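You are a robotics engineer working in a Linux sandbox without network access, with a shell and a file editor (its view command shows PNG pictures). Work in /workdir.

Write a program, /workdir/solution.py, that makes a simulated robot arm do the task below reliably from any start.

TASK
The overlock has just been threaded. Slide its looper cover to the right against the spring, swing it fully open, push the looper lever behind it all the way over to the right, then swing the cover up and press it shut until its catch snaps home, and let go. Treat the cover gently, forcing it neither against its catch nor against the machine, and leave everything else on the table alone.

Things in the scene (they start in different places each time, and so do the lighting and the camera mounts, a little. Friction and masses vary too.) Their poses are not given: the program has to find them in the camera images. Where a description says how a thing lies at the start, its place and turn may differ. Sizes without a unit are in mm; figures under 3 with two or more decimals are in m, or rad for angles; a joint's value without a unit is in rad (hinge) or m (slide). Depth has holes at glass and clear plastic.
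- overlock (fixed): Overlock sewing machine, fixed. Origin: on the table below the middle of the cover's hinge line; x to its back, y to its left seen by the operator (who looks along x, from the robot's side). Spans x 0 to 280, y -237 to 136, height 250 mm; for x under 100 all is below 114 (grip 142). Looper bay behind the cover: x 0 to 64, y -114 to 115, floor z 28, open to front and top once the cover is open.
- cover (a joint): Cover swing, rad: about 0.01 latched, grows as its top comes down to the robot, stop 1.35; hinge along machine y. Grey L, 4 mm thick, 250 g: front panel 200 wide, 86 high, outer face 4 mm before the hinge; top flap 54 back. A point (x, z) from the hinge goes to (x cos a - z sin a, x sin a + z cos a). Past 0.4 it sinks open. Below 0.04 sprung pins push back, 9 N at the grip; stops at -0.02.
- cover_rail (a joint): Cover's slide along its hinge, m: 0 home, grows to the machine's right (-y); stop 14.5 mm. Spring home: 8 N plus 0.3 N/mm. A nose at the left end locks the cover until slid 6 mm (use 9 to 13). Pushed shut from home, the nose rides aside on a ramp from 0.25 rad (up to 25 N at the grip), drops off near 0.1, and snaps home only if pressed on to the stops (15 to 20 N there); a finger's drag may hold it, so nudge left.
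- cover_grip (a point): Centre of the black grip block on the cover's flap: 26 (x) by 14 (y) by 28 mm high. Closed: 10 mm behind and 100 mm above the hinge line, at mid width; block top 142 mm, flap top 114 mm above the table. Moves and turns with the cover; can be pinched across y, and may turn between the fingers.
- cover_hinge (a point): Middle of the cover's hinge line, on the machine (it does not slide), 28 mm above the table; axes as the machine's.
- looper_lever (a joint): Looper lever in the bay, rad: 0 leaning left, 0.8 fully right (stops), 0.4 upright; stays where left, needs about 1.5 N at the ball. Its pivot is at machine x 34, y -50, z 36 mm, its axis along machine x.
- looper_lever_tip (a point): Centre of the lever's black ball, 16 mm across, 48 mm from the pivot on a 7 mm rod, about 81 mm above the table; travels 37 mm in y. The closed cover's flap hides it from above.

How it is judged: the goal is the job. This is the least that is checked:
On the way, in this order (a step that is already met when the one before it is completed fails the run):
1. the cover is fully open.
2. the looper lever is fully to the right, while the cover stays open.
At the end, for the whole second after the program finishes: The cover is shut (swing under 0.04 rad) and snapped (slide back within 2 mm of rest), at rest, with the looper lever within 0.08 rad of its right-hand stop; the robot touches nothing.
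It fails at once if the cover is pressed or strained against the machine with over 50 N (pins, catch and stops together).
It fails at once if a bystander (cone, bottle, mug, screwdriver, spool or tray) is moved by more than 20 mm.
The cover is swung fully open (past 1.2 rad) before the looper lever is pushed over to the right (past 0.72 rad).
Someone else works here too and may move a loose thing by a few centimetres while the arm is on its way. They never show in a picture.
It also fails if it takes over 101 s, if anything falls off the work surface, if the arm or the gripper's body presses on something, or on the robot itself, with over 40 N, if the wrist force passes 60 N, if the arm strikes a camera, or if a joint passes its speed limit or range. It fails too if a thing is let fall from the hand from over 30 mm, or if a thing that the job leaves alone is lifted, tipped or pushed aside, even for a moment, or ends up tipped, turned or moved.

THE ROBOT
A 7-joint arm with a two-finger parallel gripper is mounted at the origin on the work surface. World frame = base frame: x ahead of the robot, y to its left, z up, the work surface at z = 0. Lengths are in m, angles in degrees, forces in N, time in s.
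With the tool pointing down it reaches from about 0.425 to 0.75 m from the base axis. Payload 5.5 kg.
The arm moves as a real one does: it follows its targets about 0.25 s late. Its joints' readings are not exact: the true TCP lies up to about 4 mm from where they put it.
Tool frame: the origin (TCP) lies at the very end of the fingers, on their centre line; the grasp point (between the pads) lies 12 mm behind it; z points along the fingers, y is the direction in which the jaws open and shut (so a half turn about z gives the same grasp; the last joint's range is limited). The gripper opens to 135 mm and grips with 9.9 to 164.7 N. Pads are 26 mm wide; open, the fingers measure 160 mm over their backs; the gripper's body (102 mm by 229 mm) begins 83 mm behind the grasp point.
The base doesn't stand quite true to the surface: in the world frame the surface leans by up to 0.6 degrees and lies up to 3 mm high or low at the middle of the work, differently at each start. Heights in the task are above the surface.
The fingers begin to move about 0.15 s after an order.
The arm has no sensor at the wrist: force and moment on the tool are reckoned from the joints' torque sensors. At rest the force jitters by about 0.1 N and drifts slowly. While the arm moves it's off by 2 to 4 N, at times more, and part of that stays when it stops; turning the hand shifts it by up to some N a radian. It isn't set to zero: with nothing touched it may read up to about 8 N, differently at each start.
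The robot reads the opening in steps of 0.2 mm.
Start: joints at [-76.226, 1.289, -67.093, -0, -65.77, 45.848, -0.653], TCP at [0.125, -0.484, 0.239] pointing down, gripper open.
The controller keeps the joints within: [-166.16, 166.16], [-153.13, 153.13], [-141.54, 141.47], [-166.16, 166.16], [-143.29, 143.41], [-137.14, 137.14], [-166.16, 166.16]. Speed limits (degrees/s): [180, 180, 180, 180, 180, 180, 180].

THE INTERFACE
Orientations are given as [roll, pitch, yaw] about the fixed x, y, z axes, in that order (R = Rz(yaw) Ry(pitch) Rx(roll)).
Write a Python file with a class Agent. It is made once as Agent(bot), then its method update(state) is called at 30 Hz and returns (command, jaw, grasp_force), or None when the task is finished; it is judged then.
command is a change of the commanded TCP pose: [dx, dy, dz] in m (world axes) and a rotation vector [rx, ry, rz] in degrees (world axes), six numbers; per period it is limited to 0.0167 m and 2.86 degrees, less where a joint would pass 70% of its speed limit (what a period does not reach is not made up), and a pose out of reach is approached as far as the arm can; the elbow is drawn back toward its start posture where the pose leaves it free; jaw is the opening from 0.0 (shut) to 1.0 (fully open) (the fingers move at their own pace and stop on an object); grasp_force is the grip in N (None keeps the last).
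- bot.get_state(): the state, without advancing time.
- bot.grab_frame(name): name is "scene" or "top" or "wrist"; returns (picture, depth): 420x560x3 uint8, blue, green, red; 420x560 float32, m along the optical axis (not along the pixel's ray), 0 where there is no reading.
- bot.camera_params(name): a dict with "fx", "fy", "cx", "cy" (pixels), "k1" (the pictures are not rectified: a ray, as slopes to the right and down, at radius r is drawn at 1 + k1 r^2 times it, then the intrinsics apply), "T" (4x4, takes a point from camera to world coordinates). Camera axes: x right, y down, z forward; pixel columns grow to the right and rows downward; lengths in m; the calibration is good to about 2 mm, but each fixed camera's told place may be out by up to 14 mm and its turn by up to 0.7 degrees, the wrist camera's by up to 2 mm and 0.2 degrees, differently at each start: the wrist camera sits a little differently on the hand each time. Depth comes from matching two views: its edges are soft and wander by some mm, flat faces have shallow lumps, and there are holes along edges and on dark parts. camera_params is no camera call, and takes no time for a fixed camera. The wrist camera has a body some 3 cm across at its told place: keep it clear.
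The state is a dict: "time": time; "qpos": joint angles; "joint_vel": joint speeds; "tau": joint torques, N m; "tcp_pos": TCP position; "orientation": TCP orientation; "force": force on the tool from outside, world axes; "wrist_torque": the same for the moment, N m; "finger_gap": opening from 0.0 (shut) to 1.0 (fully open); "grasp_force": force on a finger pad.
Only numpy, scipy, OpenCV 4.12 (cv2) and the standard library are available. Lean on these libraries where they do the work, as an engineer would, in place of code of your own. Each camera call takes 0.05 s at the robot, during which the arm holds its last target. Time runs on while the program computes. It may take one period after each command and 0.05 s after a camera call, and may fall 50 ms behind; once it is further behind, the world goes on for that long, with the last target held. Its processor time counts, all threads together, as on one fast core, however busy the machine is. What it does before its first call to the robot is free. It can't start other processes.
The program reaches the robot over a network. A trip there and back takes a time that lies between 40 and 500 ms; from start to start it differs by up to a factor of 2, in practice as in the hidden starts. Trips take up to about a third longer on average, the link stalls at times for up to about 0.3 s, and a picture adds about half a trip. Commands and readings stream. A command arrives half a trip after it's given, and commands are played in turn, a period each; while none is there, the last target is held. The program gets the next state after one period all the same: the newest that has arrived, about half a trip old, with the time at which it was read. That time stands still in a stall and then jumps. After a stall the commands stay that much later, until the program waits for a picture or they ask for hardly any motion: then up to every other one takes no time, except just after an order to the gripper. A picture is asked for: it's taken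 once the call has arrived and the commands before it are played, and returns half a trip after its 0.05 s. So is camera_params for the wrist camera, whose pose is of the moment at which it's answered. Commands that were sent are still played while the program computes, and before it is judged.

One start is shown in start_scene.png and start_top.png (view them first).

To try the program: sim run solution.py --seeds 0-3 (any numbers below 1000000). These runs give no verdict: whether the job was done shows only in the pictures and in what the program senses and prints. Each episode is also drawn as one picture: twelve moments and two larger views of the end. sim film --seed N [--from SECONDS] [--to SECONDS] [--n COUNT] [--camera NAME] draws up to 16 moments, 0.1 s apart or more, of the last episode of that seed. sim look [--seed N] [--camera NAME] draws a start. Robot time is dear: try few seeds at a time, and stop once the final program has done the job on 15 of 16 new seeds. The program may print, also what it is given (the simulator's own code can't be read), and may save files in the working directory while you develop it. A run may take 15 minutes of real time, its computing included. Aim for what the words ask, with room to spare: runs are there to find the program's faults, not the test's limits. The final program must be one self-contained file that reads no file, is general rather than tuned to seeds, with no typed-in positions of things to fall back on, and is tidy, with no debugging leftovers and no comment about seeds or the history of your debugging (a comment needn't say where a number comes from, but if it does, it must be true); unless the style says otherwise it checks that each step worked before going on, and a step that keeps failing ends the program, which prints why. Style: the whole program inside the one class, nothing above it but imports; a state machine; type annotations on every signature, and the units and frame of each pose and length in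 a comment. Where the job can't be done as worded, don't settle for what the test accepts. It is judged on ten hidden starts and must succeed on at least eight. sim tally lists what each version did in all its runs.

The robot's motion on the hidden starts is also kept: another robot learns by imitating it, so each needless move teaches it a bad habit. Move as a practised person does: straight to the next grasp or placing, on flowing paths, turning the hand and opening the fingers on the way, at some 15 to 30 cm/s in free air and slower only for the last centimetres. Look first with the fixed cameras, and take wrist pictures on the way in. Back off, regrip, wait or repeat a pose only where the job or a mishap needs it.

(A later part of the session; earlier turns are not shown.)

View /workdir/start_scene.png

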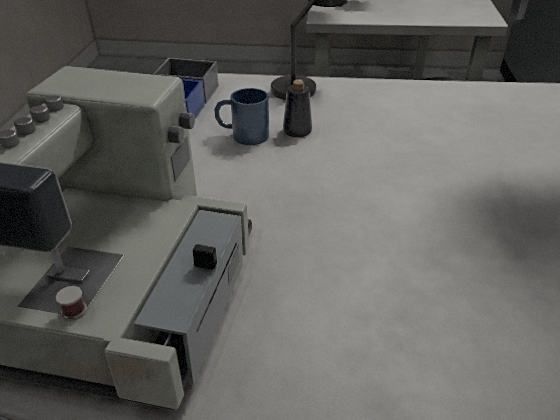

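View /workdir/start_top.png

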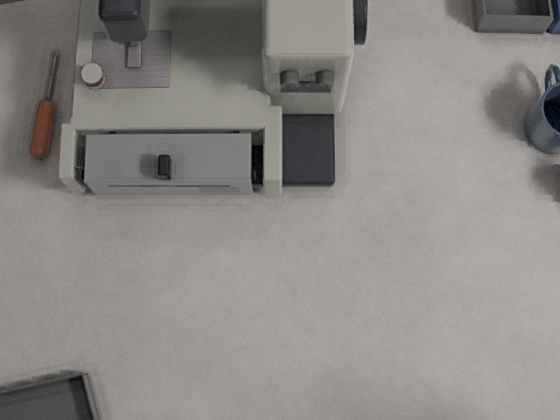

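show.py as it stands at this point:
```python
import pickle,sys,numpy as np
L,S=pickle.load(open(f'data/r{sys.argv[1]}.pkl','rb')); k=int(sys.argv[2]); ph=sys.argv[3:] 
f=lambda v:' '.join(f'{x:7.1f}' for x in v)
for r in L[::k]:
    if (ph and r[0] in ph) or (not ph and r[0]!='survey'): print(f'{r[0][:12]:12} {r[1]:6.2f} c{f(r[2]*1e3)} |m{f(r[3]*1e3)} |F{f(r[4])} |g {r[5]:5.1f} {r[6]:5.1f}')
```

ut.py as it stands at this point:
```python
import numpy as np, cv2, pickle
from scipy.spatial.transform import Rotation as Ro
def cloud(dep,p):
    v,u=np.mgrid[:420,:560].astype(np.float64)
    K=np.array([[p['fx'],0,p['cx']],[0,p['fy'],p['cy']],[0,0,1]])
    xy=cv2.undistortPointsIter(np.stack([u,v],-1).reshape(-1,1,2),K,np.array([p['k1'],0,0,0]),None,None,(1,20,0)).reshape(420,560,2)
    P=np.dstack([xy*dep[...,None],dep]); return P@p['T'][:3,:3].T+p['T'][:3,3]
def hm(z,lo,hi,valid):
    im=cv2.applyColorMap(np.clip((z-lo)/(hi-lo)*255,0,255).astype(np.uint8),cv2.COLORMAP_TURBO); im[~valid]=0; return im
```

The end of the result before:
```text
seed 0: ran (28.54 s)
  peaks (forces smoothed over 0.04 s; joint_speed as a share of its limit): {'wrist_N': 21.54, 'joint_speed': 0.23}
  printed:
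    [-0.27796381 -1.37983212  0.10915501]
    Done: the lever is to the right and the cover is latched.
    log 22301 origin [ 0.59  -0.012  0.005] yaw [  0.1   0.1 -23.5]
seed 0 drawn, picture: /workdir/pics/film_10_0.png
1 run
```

View /workdir/pics/film_10_0.png

```bash
cd /workdir; python3 show.py 22301 3; cat > shots.py <<'E'
from ut import *
import sys
rows=[]
for t in sys.argv[1:]:
    L,S=pickle.load(open(f'data/r{t}.pkl','rb'))
    for s in S[2:]:
        Q=(cloud(s[2],s[3])-s[6])@s[7]
        rows.append(cv2.resize(np.hstack([s[1][40:320],hm(Q[...,2],0,.15,s[2]>0)[40:320]]),None,fx=1.7,fy=1.7,interpolation=cv2.INTER_CUBIC))
cv2.imwrite('a.png',np.vstack(rows))
E
python3 shots.py 22301
```

View /workdir/a.png

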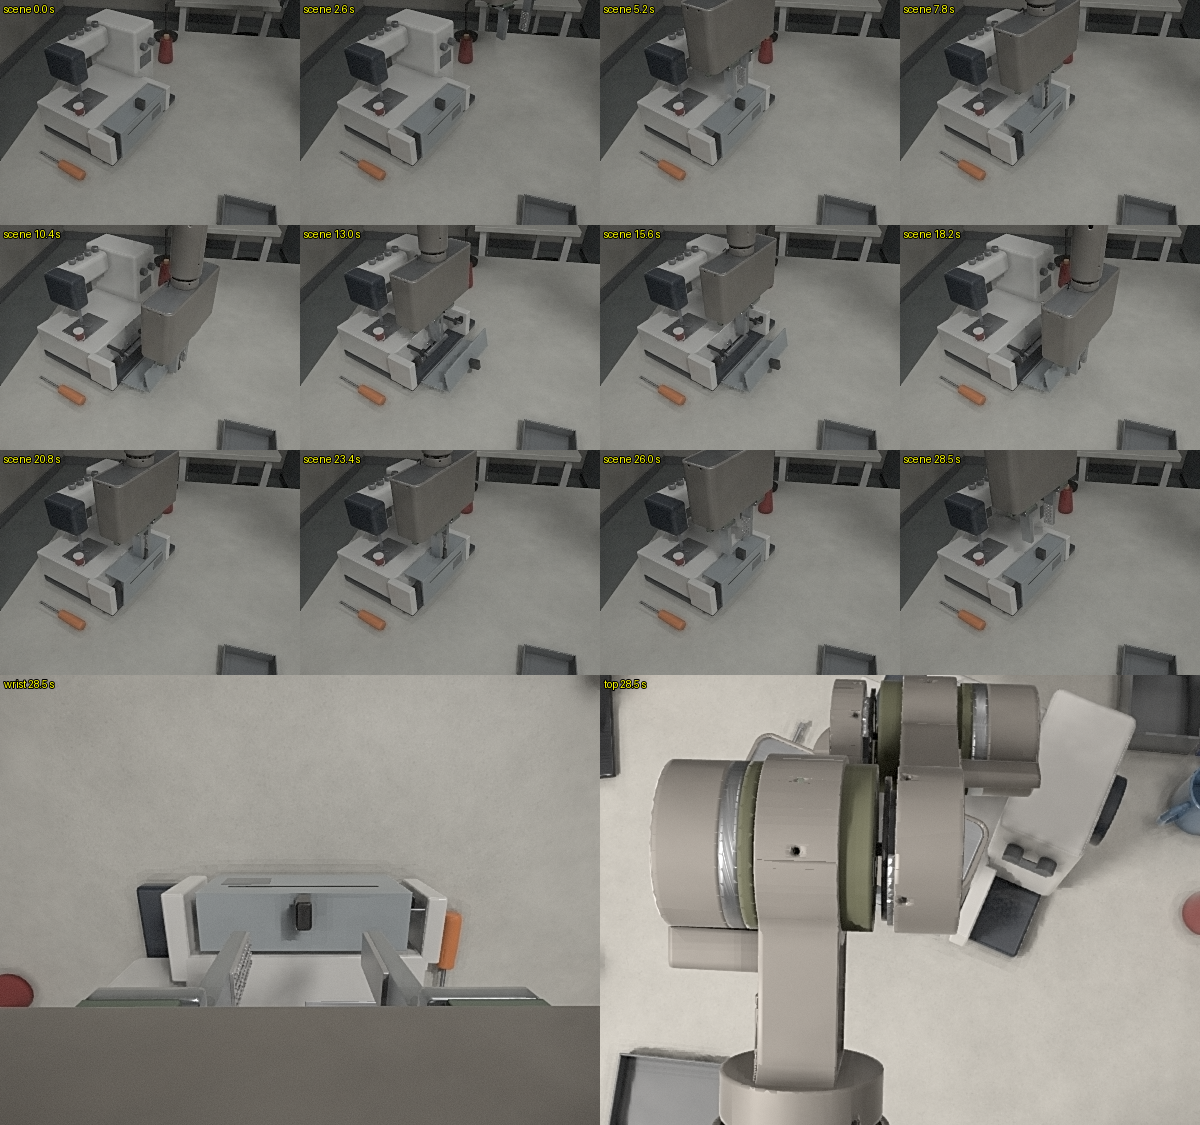

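```text
locate         3.42 c   10.0     0.0   195.0 |m   -3.6   -54.7   204.6 |F   -5.9    -4.4    -1.2 |g  75.0   0.0
locate         3.53 c   10.0     0.0   195.0 |m    1.8   -32.0   201.2 |F   -6.9    -3.5    -1.2 |g  75.0   0.0
locate         3.64 c   10.0     0.0   195.0 |m    5.6   -17.0   198.8 |F   -6.1    -4.1    -1.4 |g  75.0   0.0
locate         3.73 c   10.0     0.0   195.0 |m    7.6    -9.1   197.3 |F   -6.3    -3.8    -1.6 |g  75.0   0.0
locate         3.83 c   10.0     0.0   195.0 |m    8.9    -4.4   196.3 |F   -6.2    -5.1    -0.2 |g  75.0   0.0
locate         3.93 c   10.0     0.0   195.0 |m    9.5    -2.1   195.9 |F   -7.6    -4.8    -0.4 |g  75.0   0.0
locate         4.03 c   10.0     0.0   195.0 |m    9.8    -1.1   195.7 |F   -7.5    -4.4    -0.2 |g  75.0   0.0
locate         4.12 c   10.0     0.0   195.0 |m   10.0    -0.6   195.6 |F   -6.8    -4.7    -0.3 |g  75.0   0.0
pinch_shut_c   4.61 c   19.1     4.0   196.0 |m   19.6     4.2   197.8 |F    0.3    -0.3    -0.4 |g  75.0   0.0
pinch_shut_c   4.71 c   17.0     3.0   189.6 |m   19.6     4.2   197.8 |F    0.3    -0.4    -0.3 |g  75.0   0.0
pinch_shut_c   4.81 c   13.8     1.5   177.4 |m   19.6     4.2   197.8 |F    0.3    -0.4    -0.4 |g  75.0   0.0
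pinch_shut_c   4.91 c   10.7     0.1   160.6 |m   19.6     4.2   197.8 |F    0.4    -0.4    -0.5 |g  69.4   0.0
pinch_shut_c   5.01 c    9.3    -0.6   147.7 |m   17.6     3.4   193.3 |F   -0.2    -0.6     0.0 |g  51.6   0.0
pinch_shut_c   5.11 c    8.8    -0.8   140.5 |m   17.4     3.3   184.5 |F    0.7    -0.3     0.5 |g  36.6   0.0
pinch_shut_c   5.19 c    8.6    -0.9   135.6 |m   15.3     2.5   175.5 |F    0.9    -1.2     1.7 |g  34.5   0.0
pinch_shut_c   5.30 c    8.4    -1.0   130.6 |m   12.6     1.4   162.4 |F    1.1     0.9    -0.9 |g  34.1   0.0
pinch_shut_c   5.40 c    8.4    -1.0   126.5 |m   10.9     0.7   151.9 |F    1.0    -0.8    -0.9 |g  33.9   0.0
pinch_shut_c   5.51 c    8.4    -1.0   126.1 |m    9.6     0.2   143.6 |F    0.9    -0.5    -0.8 |g  33.9   0.0
pinch_shut_c   5.60 c    8.4    -1.0   126.1 |m    9.0    -0.0   138.1 |F   -0.2     0.2     0.5 |g  33.9   0.0
pinch_shut_c   5.72 c    8.4    -1.0   126.1 |m    8.3    -0.3   132.3 |F    1.9    -0.4    -0.3 |g  33.9   0.0
pinch_shut_c   5.81 c    8.4    -1.0   126.1 |m    8.0    -0.5   129.5 |F   -0.2     0.5    -0.5 |g  33.9   0.0
pinch_shut_c   5.91 c    8.4    -1.0   126.1 |m    8.0    -0.7   128.0 |F    0.9    -0.4     0.3 |g  33.9   0.0
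pinch_shut_c   6.02 c    8.4    -1.0   126.1 |m    8.2    -1.3   127.3 |F    0.6     0.1    -0.0 |g  33.9   0.0
pinch_shut_c   6.12 c    8.4    -1.0   126.1 |m    8.4    -1.6   127.0 |F    0.4     0.5    -0.7 |g  33.9   0.0
pinch_shut_c   6.21 c    8.4    -1.0   126.1 |m    8.5    -1.8   126.9 |F    0.5    -0.1     0.1 |g  33.9   0.0
pinch_shut_c   6.30 c    8.4    -1.0   126.1 |m    8.6    -1.9   126.8 |F    0.3     0.0    -0.0 |g  33.9   0.0
pinch_shut_c   6.41 c    8.4    -1.0   126.1 |m    8.6    -1.9   126.8 |F    0.5     0.0     0.2 |g  33.9   0.0
pinch_shut_c   6.50 c    8.4    -1.0   126.1 |m    8.7    -1.9   126.8 |F    0.4    -0.0     0.3 |g  31.7   0.0
slide          6.61 c    8.4    -1.3   126.1 |m    8.8    -1.5   126.8 |F   -2.7    15.7     1.7 |g  13.9  13.6
slide          6.71 c    8.4    -5.2   126.1 |m    8.8    -1.6   126.8 |F   -4.7     8.2     3.5 |g  13.9  22.0
slide          6.81 c    8.4    -9.8   126.1 |m    8.8    -1.6   126.8 |F   -5.0     7.9     3.0 |g  13.9  22.0
slide          6.90 c    8.4   -11.0   126.1 |m    8.8    -1.7   126.8 |F   -5.0     7.9     3.2 |g  13.9  22.0
slide          7.01 c    8.4   -11.0   126.1 |m    8.7    -2.5   126.8 |F   -6.9    11.5     1.0 |g  13.9  22.0
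slide          7.11 c    8.4   -11.0   126.1 |m    8.6    -4.9   126.8 |F   -7.8    12.6     2.3 |g  13.9  22.0
slide          7.21 c    8.4   -11.0   126.1 |m    8.6    -7.2   126.8 |F   -7.1    13.7     1.0 |g  13.9  22.0
slide          7.31 c    8.4   -11.0   126.1 |m    8.6    -8.5   126.8 |F   -6.3    13.0     0.8 |g  13.9  22.0
slide          7.39 c    8.4   -11.0   126.1 |m    8.6    -9.0   126.8 |F   -6.5    13.2     1.0 |g  13.9  22.0
swing_open     7.51 c    7.1   -11.0   126.2 |m    8.6    -9.4   126.8 |F   -6.2    13.6     0.8 |g  13.9  22.0
swing_open     7.61 c    0.2   -11.0   126.5 |m    8.6    -9.5   126.8 |F   -6.1    13.9     0.8 |g  13.9  22.0
swing_open     7.70 c  -11.4   -11.0   125.9 |m    8.6    -9.6   126.8 |F   -5.9    14.1     0.8 |g  13.9  22.0
swing_open     7.82 c  -23.1   -11.0   123.9 |m    8.1    -9.8   126.8 |F   -4.0    13.8     0.1 |g  13.9  22.0
swing_open     7.90 c  -34.6   -10.6   120.7 |m    6.6   -10.4   126.9 |F   -1.7    14.3    -0.5 |g  13.9  22.0
swing_open     8.01 c  -45.5    -8.7   116.3 |m    2.4   -11.7   127.1 |F    4.9    11.2    -1.1 |g  13.9  22.0
swing_open     8.11 c  -55.7    -6.1   110.7 |m   -5.9   -12.2   126.9 |F    4.7    11.2     4.1 |g  13.9  22.0
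swing_open     8.21 c  -65.3    -3.5   104.1 |m  -16.0   -12.0   125.7 |F    2.6     9.6    10.6 |g  13.9  22.0
swing_open     8.31 c  -74.2    -1.6    96.4 |m  -26.9   -11.1   123.1 |F   -0.1     9.8    15.5 |g  13.9  22.0
swing_open     8.41 c  -82.2    -1.0    87.6 |m  -38.0    -9.5   119.2 |F   -2.4     9.7    18.0 |g  13.9  22.0
swing_open     8.51 c  -89.3    -1.0    78.0 |m  -49.0    -7.6   113.8 |F   -4.9    10.3    18.8 |g  13.9  22.0
swing_open     8.61 c  -94.7    -1.0    68.6 |m  -59.5    -5.8   107.0 |F   -7.2     8.3    17.8 |g  13.9  22.0
swing_open     8.71 c  -97.3    -1.0    63.3 |m  -69.2    -4.6    99.0 |F   -8.4     8.7    16.2 |g  13.9  22.0
swing_open     8.81 c  -99.2    -1.0    58.7 |m  -77.8    -4.0    90.1 |F   -9.8     8.5    13.8 |g  13.9  22.0
swing_open     8.90 c -100.2    -1.0    56.0 |m  -84.4    -3.8    81.6 |F   -9.1     7.5    10.9 |g  13.9  22.0
swing_open     9.01 c -100.2    -1.0    56.0 |m  -89.9    -3.6    73.1 |F   -9.3     7.2     8.9 |g  13.9  22.0
swing_open     9.11 c -100.2    -1.0    56.0 |m  -93.4    -3.6    66.8 |F   -6.6     8.1     6.3 |g  13.9  22.0
swing_open     9.21 c -100.2    -1.0    56.0 |m  -95.6    -3.6    62.2 |F   -4.9     8.6     5.8 |g  13.9  22.0
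swing_open     9.31 c -100.2    -1.0    56.0 |m  -96.7    -3.6    59.6 |F   -2.9     8.7     4.7 |g  13.9  22.0
swing_open     9.40 c -100.2    -1.0    56.0 |m  -97.3    -3.6    58.4 |F   -1.7     9.1     3.3 |g  13.9  22.0
swing_open     9.45 c -100.2    -1.0    56.0 |m  -97.4    -3.6    58.0 |F   -1.6     8.8     3.2 |g  13.9  22.0
swing_open     9.59 c -100.2    -1.0    56.0 |m  -97.7    -3.7    57.5 |F   -0.0     8.6     2.8 |g  13.9  22.0
swing_open     9.70 c -100.2    -1.0    56.0 |m  -97.7    -3.7    57.4 |F    0.9     8.0     2.7 |g  13.9  22.0
swing_open     9.81 c -100.2    -1.0    56.0 |m  -97.8    -3.7    57.3 |F    1.7     7.9     2.7 |g  13.9  22.0
swing_open     9.91 c -100.2    -1.0    56.0 |m  -97.8    -3.7    57.3 |F    2.4     7.9     2.6 |g  13.9  22.0
reach_lever   10.01 c -100.2    -1.0    56.8 |m  -98.0    -3.9    57.0 |F    2.4     5.2    -1.3 |g  22.2   3.9
reach_lever   10.11 c -100.1    -1.0    61.3 |m  -98.4    -4.2    56.6 |F   -0.5    -0.4     1.6 |g  32.4   0.0
reach_lever   10.21 c  -99.7    -1.0    72.3 |m  -98.7    -3.8    56.5 |F   -0.0    -1.2     0.6 |g  33.8   0.0
reach_lever   10.32 c  -97.6    -1.0    89.1 |m  -98.4    -2.6    56.6 |F    1.1    -1.2     1.0 |g  33.9   0.0
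reach_lever   10.42 c  -91.6    -1.1   111.2 |m  -99.5    -2.5    57.1 |F    1.0    -0.6     0.2 |g  33.9   0.0
reach_lever   10.51 c  -76.8    -1.3   134.2 |m -100.0    -2.4    62.0 |F   -1.1    -0.8    -1.0 |g  33.9   0.0
reach_lever   10.61 c  -52.7    -1.6   147.6 |m  -97.8    -1.3    74.5 |F    0.8    -0.6    -0.5 |g  33.9   0.0
reach_lever   10.71 c  -24.9    -2.0   149.7 |m  -94.6     0.3    92.8 |F   -1.4    -1.5    -0.8 |g  33.8   0.0
reach_lever   10.81 c    2.0    -2.4   142.7 |m  -85.5     1.9   115.3 |F   -0.7    -0.4     1.4 |g  20.1   0.0
reach_lever   10.91 c   20.9    -2.6   126.3 |m  -72.9     1.1   132.9 |F   -1.5    -0.7     0.7 |g   3.6   0.0
reach_lever   11.01 c   29.3    -2.7   108.9 |m  -51.7     1.4   144.3 |F   -0.5    -1.0     1.3 |g   0.5   0.0
reach_lever   11.10 c   32.4    -2.8    95.9 |m  -29.7     1.4   147.5 |F   -0.0    -1.6     1.4 |g   0.5   0.0
reach_lever   11.21 c   33.3    -2.8    88.5 |m   -5.7     1.2   141.5 |F    1.0    -0.7     1.9 |g   0.5   0.0
reach_lever   11.31 c   33.7    -2.8    83.5 |m   10.4     0.7   129.7 |F    1.6    -0.1     0.6 |g   0.5   0.0
reach_lever   11.39 c   33.9    -2.8    78.5 |m   17.3    -0.4   118.6 |F    1.1    -0.1     0.4 |g   0.5   0.0
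reach_lever   11.51 c   34.0    -2.8    74.7 |m   24.2    -1.8   104.8 |F   -0.2    -0.5    -0.2 |g   0.5   0.0
push_lever    11.61 c   34.0    -2.8    74.0 |m   31.4    -1.5    97.7 |F    0.3    -0.6     1.7 |g   0.5   0.0
push_lever    11.71 c   34.0    -2.8    74.0 |m   34.2    -2.0    90.4 |F    1.5    -0.2     0.5 |g   0.5   0.0
push_lever    11.81 c   34.0    -2.8    74.0 |m   34.5    -2.8    83.5 |F    0.4    -0.6    -0.1 |g   0.5   0.0
push_lever    11.90 c   34.0    -2.8    74.0 |m   34.4    -3.2    79.3 |F    1.5    -0.4     0.4 |g   0.5   0.0
push_lever    12.00 c   34.0    -2.8    74.0 |m   34.4    -3.3    76.9 |F    0.7    -1.1     0.1 |g   0.5   0.0
push_lever    12.10 c   34.0    -2.8    74.0 |m   34.1    -2.8    75.8 |F    0.3    -0.8     0.7 |g   0.5   0.0
push_lever    12.21 c   34.0    -2.8    74.0 |m   34.1    -2.8    75.1 |F    0.3    -0.6     0.4 |g   0.5   0.0
push_lever    12.31 c   34.0    -4.1    74.0 |m   34.2    -2.8    74.9 |F   -0.4     0.3     0.1 |g   0.5   0.0
push_lever    12.40 c   34.0    -9.0    74.0 |m   34.2    -2.8    74.7 |F   -0.7     0.1     0.4 |g   0.5   0.0
push_lever    12.51 c   34.0   -14.0    74.0 |m   34.3    -2.8    74.7 |F   -0.1     0.4     0.3 |g   0.5   0.0
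push_lever    12.60 c   34.0   -19.0    74.0 |m   34.6    -3.2    74.5 |F    0.0     1.0     0.6 |g   0.5   0.0
push_lever    12.70 c   34.0   -24.0    74.0 |m   34.6    -5.5    73.0 |F    0.1     0.8     0.3 |g   0.5   0.0
push_lever    12.79 c   34.0   -29.0    74.0 |m   34.8    -8.8    71.2 |F    0.7     1.2    -0.5 |g   0.5   0.0
push_lever    12.90 c   34.0   -34.0    74.0 |m   34.4   -13.7    70.6 |F    0.1    -0.2    -0.5 |g   0.5   0.0
push_lever    13.01 c   34.0   -39.0    74.0 |m   34.2   -18.8    72.1 |F    0.2     2.7     0.9 |g   0.5   0.8
push_lever    13.11 c   34.0   -43.9    74.0 |m   34.3   -23.5    73.4 |F   -1.1     2.6     1.9 |g   0.5   1.1
push_lever    13.21 c   34.0   -45.3    74.0 |m   34.4   -28.4    74.1 |F    0.0     1.6     1.4 |g   0.5   0.9
push_lever    13.31 c   34.0   -45.6    74.0 |m   34.5   -33.4    74.4 |F   -0.7     1.2     1.5 |g   0.5   0.8
push_lever    13.41 c   34.0   -45.9    74.0 |m   34.4   -38.3    74.5 |F   -1.3     1.9     1.1 |g   0.5   0.7
push_lever    13.50 c   34.0   -46.2    74.0 |m   34.3   -41.6    74.4 |F    0.1     2.0    -0.6 |g   0.5   0.7
push_lever    13.60 c   34.0   -46.5    74.0 |m   34.2   -43.7    74.3 |F    1.3     1.4    -1.1 |g   0.5   0.7
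push_lever    13.71 c   34.0   -46.8    74.0 |m   34.1   -44.9    74.4 |F    1.2     1.2    -1.8 |g   0.5   0.7
push_lever    13.81 c   34.0   -47.1    74.0 |m   34.0   -45.6    74.4 |F    1.1     1.9    -1.6 |g   0.5   0.7
push_lever    13.91 c   34.0   -47.4    74.0 |m   34.0   -46.0    74.4 |F    0.2     2.3    -1.1 |g   0.5   0.7
push_lever    14.02 c   34.0   -47.7    74.0 |m   34.0   -46.4    74.5 |F   -0.2     2.3    -1.5 |g   0.5   0.8
push_lever    14.11 c   34.0   -48.0    74.0 |m   34.0   -46.7    74.5 |F   -0.6     2.3    -1.4 |g   0.5   0.8
push_lever    14.20 c   34.0   -48.3    74.0 |m   34.0   -47.0    74.5 |F   -0.5     2.1    -1.5 |g   0.5   0.8
push_lever    14.32 c   34.0   -48.6    74.0 |m   34.0   -47.4    74.5 |F   -0.8     2.1    -1.4 |g   0.5   0.8
push_lever    14.41 c   34.0   -48.9    74.0 |m   34.0   -47.7    74.5 |F   -0.3     1.8    -1.3 |g   0.5   0.8
push_lever    14.51 c   34.0   -49.2    74.0 |m   34.0   -47.9    74.5 |F   -0.6     3.5    -1.6 |g   0.5   1.7
push_lever    14.61 c   34.0   -49.5    74.0 |m   34.1   -48.0    74.5 |F   -0.8     5.2    -2.3 |g   0.5   2.7
push_lever    14.71 c   34.0   -49.6    74.0 |m   34.1   -48.1    74.5 |F   -1.3     7.3    -2.9 |g   0.5   3.6
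push_lever    14.80 c   34.0   -49.6    74.0 |m   34.1   -48.1    74.5 |F   -1.3     8.8    -3.1 |g   0.5   4.3
push_lever    14.90 c   34.0   -49.6    74.0 |m   34.1   -48.2    74.5 |F   -1.4    10.3    -3.2 |g   0.5   5.1
push_lever    15.01 c   34.0   -49.6    74.0 |m   34.1   -48.2    74.5 |F   -1.7    11.4    -3.4 |g   0.5   5.6
pinch_open_c  15.47 c   34.0   -48.8    76.9 |m   34.1   -48.2    74.5 |F   -1.7    11.7    -3.3 |g   0.5   5.9
pinch_open_c  15.57 c   33.6   -46.5    85.6 |m   34.1   -48.2    74.5 |F   -1.7    11.6    -3.2 |g   0.5   5.9
pinch_open_c  15.68 c   31.6   -42.3    99.8 |m   34.1   -48.2    74.5 |F   -1.1    12.1    -3.8 |g   0.5   6.0
pinch_open_c  15.78 c   25.3   -36.0   118.7 |m   34.0   -48.3    74.6 |F    0.8    13.1    -7.6 |g   0.5   6.4
pinch_open_c  15.88 c    9.5   -27.6   138.0 |m   34.2   -48.2    76.2 |F   -0.6    10.9   -11.1 |g   0.5   4.9
pinch_open_c  15.98 c  -15.1   -19.7   148.3 |m   33.4   -47.9    85.3 |F    0.0    -0.5    -2.1 |g   0.5   0.0
pinch_open_c  16.08 c  -42.2   -13.5   149.6 |m   29.6   -43.9   100.9 |F    1.0     0.2    -1.1 |g   4.8   0.0
pinch_open_c  16.18 c  -68.1    -8.0   141.3 |m   20.4   -36.4   118.9 |F    2.7    -0.8     0.2 |g  22.3   0.0
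pinch_open_c  16.28 c  -86.9    -4.0   121.7 |m    6.6   -27.3   137.1 |F    0.8    -0.2     1.1 |g  32.6   0.0
pinch_open_c  16.38 c  -95.8    -2.1   100.2 |m  -17.8   -20.8   146.7 |F    0.4    -0.2     0.0 |g  33.8   0.0
pinch_open_c  16.48 c  -99.3    -1.4    83.2 |m  -39.9   -15.0   147.3 |F    0.9     1.7     1.4 |g  33.9   0.0
pinch_open_c  16.58 c -100.5    -1.2    71.8 |m  -62.8    -9.4   138.5 |F   -1.3     0.2    -0.2 |g  33.9   0.0
pinch_open_c  16.68 c -100.9    -1.1    65.8 |m  -77.3    -6.4   127.7 |F   -0.9    -0.4     0.8 |g  33.9   0.0
pinch_open_c  16.78 c -101.1    -1.0    60.8 |m  -86.7    -4.3   114.1 |F   -0.1    -0.5    -0.4 |g  33.9   0.0
pinch_open_c  16.89 c -101.2    -1.0    55.9 |m  -94.0    -3.4    98.3 |F    0.7    -0.3    -0.2 |g  33.9   0.0
pinch_open_c  16.98 c -101.2    -1.0    53.0 |m  -98.8    -3.5    86.6 |F    0.7     0.2     0.4 |g  33.9   0.0
pinch_open_c  17.08 c -101.2    -1.0    53.0 |m -100.5    -2.8    76.2 |F   -0.7    -0.1     1.0 |g  33.9   0.0
pinch_open_c  17.18 c -101.2    -1.0    53.0 |m -100.6    -1.9    69.2 |F   -0.1    -0.3    -0.2 |g  33.9   0.0
pinch_open_c  17.28 c -101.2    -1.0    53.0 |m -100.7    -1.4    63.1 |F    0.7     0.0    -0.2 |g  33.9   0.0
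pinch_open_c  17.38 c -101.2    -1.0    53.0 |m -100.6    -1.0    59.6 |F    0.9    -0.9    -0.1 |g  33.9   0.0
pinch_open_c  17.48 c -101.2    -1.0    53.0 |m -100.5    -0.8    57.8 |F    0.0    -2.0    -0.4 |g  33.9   0.0
pinch_open_c  17.57 c -101.2    -1.0    53.0 |m -100.4    -0.7    56.8 |F   -0.1    -1.4    -1.4 |g  33.9   0.0
pinch_open_c  17.68 c -101.2    -1.0    53.0 |m -100.5    -0.7    56.0 |F   -0.6    -1.0    -0.9 |g  33.9   0.0
pinch_open_c  17.77 c -101.2    -1.0    53.0 |m -100.8    -0.8    55.0 |F   -1.2     0.0    -0.3 |g  33.9   0.0
pinch_open_c  17.88 c -101.2    -1.0    53.0 |m -101.0    -0.9    54.2 |F   -0.6     0.4    -0.3 |g  33.9   0.0
pinch_open_c  17.98 c -101.2    -1.0    53.0 |m -101.0    -0.9    53.9 |F    0.3    -0.2     0.4 |g  33.9   0.0
pinch_open_c  18.07 c -101.2    -1.0    53.0 |m -100.9    -0.9    53.7 |F    0.6     0.3     0.7 |g  33.9   0.0
pinch_open_c  18.18 c -101.2    -1.0    53.0 |m -100.9    -0.8    53.6 |F    0.6     0.2     0.3 |g  33.9   0.0
pinch_open_c  18.27 c -101.2    -1.0    53.0 |m -100.8    -0.8    53.5 |F    0.5    -0.1     0.3 |g  33.8   0.0
pinch_open_c  18.38 c -101.2    -1.0    53.0 |m -100.7    -0.8    53.5 |F    0.8    -0.4     0.3 |g  18.6   0.0
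swing_shut    18.48 c -100.3    -1.0    55.8 |m -100.7    -0.2    53.5 |F   -2.1     7.3     1.2 |g  13.9  22.0
swing_shut    18.58 c  -97.0    -1.0    63.9 |m -100.7    -0.0    53.5 |F   -2.6     7.2     1.4 |g  13.9  22.0
swing_shut    18.68 c  -91.5    -1.0    74.4 |m -100.6     0.0    53.5 |F   -3.3     7.3     1.3 |g  13.9  22.0
swing_shut    18.77 c  -84.9    -1.0    84.3 |m -100.7     0.0    53.5 |F   -3.4     7.3     1.2 |g  13.9  22.0
swing_shut    18.88 c  -77.2    -1.2    93.3 |m -100.2     0.3    54.8 |F   -1.7     6.7    -5.2 |g  13.9  22.0
swing_shut    18.98 c  -68.6    -2.7   101.4 |m  -97.6     1.2    61.1 |F   -1.8    -0.7    -6.8 |g  13.9  22.0
swing_shut    19.08 c  -59.3    -5.1   108.4 |m  -92.8     1.1    70.5 |F   -0.9     0.5    -6.1 |g  13.9  22.0
swing_shut    19.18 c  -49.4    -7.8   114.3 |m  -86.0     0.7    81.1 |F   -1.7     3.4    -7.0 |g  13.9  22.0
swing_shut    19.28 c  -38.8   -10.0   119.2 |m  -78.4     0.2    90.3 |F   -4.1     7.9    -4.7 |g  13.9  22.0
swing_shut    19.37 c  -27.6   -11.0   122.8 |m  -71.4    -0.7    97.1 |F   -4.1     7.8    -4.3 |g  13.9  22.0
swing_shut    19.48 c  -15.9   -11.0   125.3 |m  -60.9    -2.8   105.5 |F   -4.1     9.0    -2.3 |g  13.9  22.0
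swing_shut    19.58 c   -5.3   -11.0   126.3 |m  -51.1    -4.8   111.5 |F   -4.0    10.3    -2.4 |g  13.9  22.0
swing_shut    19.68 c    0.6   -11.0   126.5 |m  -41.5    -6.2   116.2 |F   -5.1     9.3    -1.1 |g  13.9  22.0
swing_shut    19.78 c    5.6   -11.0   126.3 |m  -29.5    -7.2   120.4 |F   -4.2     9.5    -0.3 |g  13.9  22.0
swing_shut    19.88 c    8.4   -11.0   126.1 |m  -19.5    -7.5   122.9 |F   -4.7    10.3    -0.4 |g  13.9  22.0
latch         19.98 c    8.7   -11.0   126.1 |m   -9.7    -7.7   124.4 |F   -2.8    10.1     0.0 |g  13.9  22.0
latch         20.08 c    9.0   -11.0   126.1 |m   -2.7    -7.9   124.9 |F   -3.8    11.4    -1.7 |g  13.9  22.0
latch         20.18 c    9.3   -11.0   126.1 |m    2.3    -7.9   125.1 |F   -2.8     9.9    -1.6 |g  13.9  22.0
latch         20.28 c    9.6   -11.0   126.1 |m    5.1    -8.0   125.0 |F   -3.0     9.3    -2.5 |g  13.9  22.0
latch         20.38 c    9.9   -11.0   126.1 |m    6.6    -8.0   125.0 |F   -2.6     9.0    -2.4 |g  13.9  22.0
latch         20.48 c   10.2   -11.0   126.1 |m    7.5    -8.0   124.9 |F   -1.5    10.2    -3.1 |g  13.9  22.0
latch         20.57 c   10.5   -11.0   126.1 |m    8.1    -8.0   124.9 |F   -2.0    10.3    -3.0 |g  13.9  22.0
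latch         20.68 c   10.8   -11.0   126.1 |m    8.5    -8.0   124.9 |F   -1.9    10.4    -3.6 |g  13.9  22.0
latch         20.78 c   11.1   -11.0   126.1 |m    8.9    -8.0   124.9 |F   -2.6    10.7    -3.0 |g  13.9  22.0
latch         20.88 c   11.4   -11.0   126.1 |m    9.2    -8.0   124.9 |F   -2.9    10.2    -3.0 |g  13.9  22.0
latch         20.98 c   11.7   -11.0   126.1 |m    9.4    -8.0   124.9 |F   -3.1    10.5    -3.3 |g  13.9  22.0
latch         21.07 c   12.0   -11.0   126.1 |m    9.7    -8.0   124.8 |F   -3.4    10.5    -3.0 |g  13.9  22.0
latch         21.18 c   12.3   -11.0   126.1 |m    9.7    -8.0   124.8 |F   -4.5    10.7    -2.1 |g  13.9  22.0
latch         21.28 c   12.6   -11.0   126.1 |m    9.8    -8.1   124.8 |F   -5.5    11.4    -1.5 |g  13.9  22.0
latch         21.39 c   12.9   -11.0   126.1 |m    9.8    -8.1   124.8 |F   -6.5    11.6    -0.7 |g  13.9  22.0
latch         21.48 c   13.2   -11.0   126.1 |m    9.8    -8.1   124.8 |F   -7.5    12.3    -0.5 |g  13.9  22.0
latch         21.57 c   13.5   -11.0   126.1 |m    9.8    -8.1   124.8 |F   -8.2    12.7    -0.3 |g  13.9  22.0
latch         21.68 c   13.8   -11.0   126.1 |m    9.9    -8.1   124.8 |F   -9.2    13.1     0.0 |g  13.9  22.0
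latch         21.77 c   14.1   -11.0   126.1 |m   10.0    -8.1   124.8 |F   -9.4    13.5     0.3 |g  13.9  22.0
latch         21.88 c   14.4   -11.0   126.1 |m   10.1    -8.1   124.8 |F   -9.8    13.4     1.2 |g  13.9  22.0
latch         21.98 c   14.7   -11.0   126.1 |m   10.3    -8.1   124.7 |F  -10.6    13.5     1.1 |g  13.9  22.0
latch         22.07 c   15.0   -11.0   126.1 |m   10.5    -8.1   124.7 |F  -10.4    13.5     0.9 |g  13.9  22.0
latch         22.15 c   15.3   -11.0   126.1 |m   10.7    -8.1   124.7 |F  -10.5    13.4     0.8 |g  13.9  22.0
latch         22.15 c   15.6   -11.0   126.1 |m   10.7    -8.1   124.7 |F  -10.5    13.4     0.8 |g  13.9  22.0
latch         22.39 c   15.9   -11.0   126.1 |m   11.3    -8.1   124.7 |F  -10.9    13.8     0.6 |g  14.0  22.0
latch         22.48 c   16.2   -11.0   126.1 |m   11.4    -8.1   124.6 |F  -11.0    13.5     0.5 |g  14.0  22.0
latch         22.58 c   16.5   -11.0   126.1 |m   11.5    -8.1   124.6 |F  -10.9    13.6     0.5 |g  14.0  22.0
latch         22.68 c   16.8   -11.0   126.1 |m   11.7    -8.1   124.6 |F  -11.0    13.5     0.2 |g  14.0  22.0
latch         22.78 c   17.1   -11.0   126.1 |m   11.9    -8.1   124.6 |F  -10.6    13.7    -0.1 |g  14.0  22.0
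latch         22.88 c   17.4   -11.0   126.1 |m   12.1    -8.2   124.6 |F  -11.3    14.2     0.3 |g  14.0  22.0
latch         22.99 c   17.7   -11.0   126.1 |m   12.4    -8.2   124.6 |F  -10.9    13.3     0.6 |g  14.0  22.0
latch         23.08 c   18.0   -11.0   126.1 |m   12.6    -8.2   124.5 |F  -10.7    12.8     0.3 |g  14.0  22.0
latch         23.18 c   18.3   -11.0   126.1 |m   12.8    -8.2   124.5 |F  -11.5    13.0    -0.0 |g  14.0  22.0
latch         23.28 c   18.4   -11.0   126.1 |m   13.1    -8.2   124.5 |F  -12.1    13.1     0.1 |g  14.0  22.0
latch         23.39 c   18.4   -11.0   126.1 |m   13.3    -8.2   124.5 |F  -11.9    13.1    -0.4 |g  14.0  22.0
latch         23.48 c   18.4   -11.0   126.1 |m   13.6    -8.2   124.4 |F  -12.2    13.7     0.2 |g  14.0  22.0
latch         23.57 c   18.4   -11.0   126.1 |m   13.8    -8.2   124.4 |F  -12.0    13.3     0.1 |g  14.0  22.0
latch         23.69 c   18.4    -9.4   126.1 |m   14.0    -8.2   124.4 |F  -12.2    12.3     0.3 |g  14.0  22.0
latch         23.77 c   18.4    -7.4   126.1 |m   14.1    -8.2   124.4 |F  -12.3    12.7     0.0 |g  14.0  22.0
latch         23.88 c   18.4    -5.5   126.1 |m   14.2    -8.2   124.4 |F  -12.4    12.4     0.1 |g  14.0  22.0
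latch         23.98 c   18.4    -3.6   126.1 |m   14.3    -8.2   124.4 |F  -12.5    11.3    -0.2 |g  14.0  22.0
latch         24.06 c   18.4    -1.6   126.1 |m   14.3    -8.2   124.4 |F  -12.1    10.5    -0.1 |g  14.0  22.0
latch         24.06 c   18.4     0.0   126.1 |m   14.3    -8.2   124.4 |F  -12.1    10.5    -0.1 |g  14.0  22.0
latch         24.06 c   18.4     0.0   126.1 |m   14.3    -8.2   124.4 |F  -12.1    10.5    -0.1 |g  14.0  22.0
latch         24.38 c   18.4     0.0   126.1 |m   15.0    -7.0   124.3 |F  -11.7     5.2     2.6 |g  13.9  22.0
latch         24.48 c   18.4     0.0   126.1 |m   15.0    -6.5   124.3 |F  -12.6     4.8     2.1 |g  13.9  22.0
latch         24.58 c   18.4     0.0   126.1 |m   15.0    -5.5   124.3 |F  -12.6     5.8     2.6 |g  13.9  22.0
latch         24.68 c   18.4     0.0   126.1 |m   15.0    -4.3   124.3 |F  -13.6     5.2     2.8 |g  13.9  22.0
latch         24.78 c   18.4     0.0   126.1 |m   15.0    -3.5   124.3 |F  -13.8     5.2     2.2 |g  13.9  22.0
latch         24.88 c   18.4     0.0   126.1 |m   15.0    -3.1   124.3 |F  -13.5     4.4     2.1 |g  13.9  22.0
let_go        24.98 c   18.4     0.0   126.1 |m   15.0    -2.9   124.3 |F  -13.0     4.3     2.0 |g  13.9  22.0
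let_go        25.07 c   18.4     0.0   126.1 |m   15.0    -2.8   124.3 |F  -13.0     4.3     1.8 |g  13.9  22.0
let_go        25.19 c   18.4     0.0   126.1 |m   15.0    -2.7   124.3 |F  -12.9     4.4     1.6 |g  13.9  22.0
let_go        25.28 c   18.4    -0.0   126.5 |m   17.0    -2.4   124.9 |F    0.4    -0.8     0.3 |g  22.2   0.0
let_go        25.38 c   18.3    -0.0   131.2 |m   18.0    -2.2   125.6 |F    0.4    -0.4    -0.1 |g  32.1   0.0
let_go        25.49 c   17.7    -0.0   141.6 |m   18.4    -2.0   126.1 |F    0.3    -0.4     0.5 |g  33.8   0.0
let_go        25.58 c   16.0    -0.0   157.5 |m   18.7    -1.5   126.7 |F    0.6    -0.5    -0.4 |g  34.2   0.0
let_go        25.68 c   13.5     0.0   175.1 |m   20.1    -0.5   128.6 |F    0.1    -0.6    -0.5 |g  46.5   0.0
let_go        25.79 c   11.4     0.0   187.3 |m   20.6     0.3   135.1 |F    0.2    -0.6    -1.0 |g  68.5   0.0
let_go        25.88 c   10.2    -0.0   193.8 |m   20.1     0.5   143.8 |F    1.1    -0.7    -0.8 |g  74.1   0.0
let_go        25.98 c   10.0    -0.0   195.0 |m   17.2     0.1   154.5 |F    0.1    -0.2     0.1 |g  74.8   0.0
let_go        26.08 c   10.0    -0.0   195.0 |m   14.7    -0.1   169.9 |F    0.2    -0.7    -0.1 |g  75.0   0.0
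let_go        26.18 c   10.0    -0.0   195.0 |m   13.2    -0.0   180.9 |F   -0.1    -0.4     0.7 |g  75.0   0.0
let_go        26.28 c   10.0    -0.0   195.0 |m   11.8    -0.2   188.8 |F   -0.0     0.1    -1.1 |g  75.0   0.0
let_go        26.38 c   10.0    -0.0   195.0 |m   11.0    -0.3   192.2 |F   -0.2    -1.3    -0.5 |g  75.0   0.0
let_go        26.48 c   10.0    -0.0   195.0 |m   10.6    -0.4   193.8 |F    0.2    -1.4    -0.4 |g  75.0   0.0
let_go        26.58 c   10.0    -0.0   195.0 |m   10.4    -0.4   194.7 |F    0.0    -1.3    -0.6 |g  75.0   0.0
let_go        26.68 c   10.0    -0.0   195.0 |m   10.3    -0.4   195.1 |F   -0.0    -1.2    -1.0 |g  75.0   0.0
```

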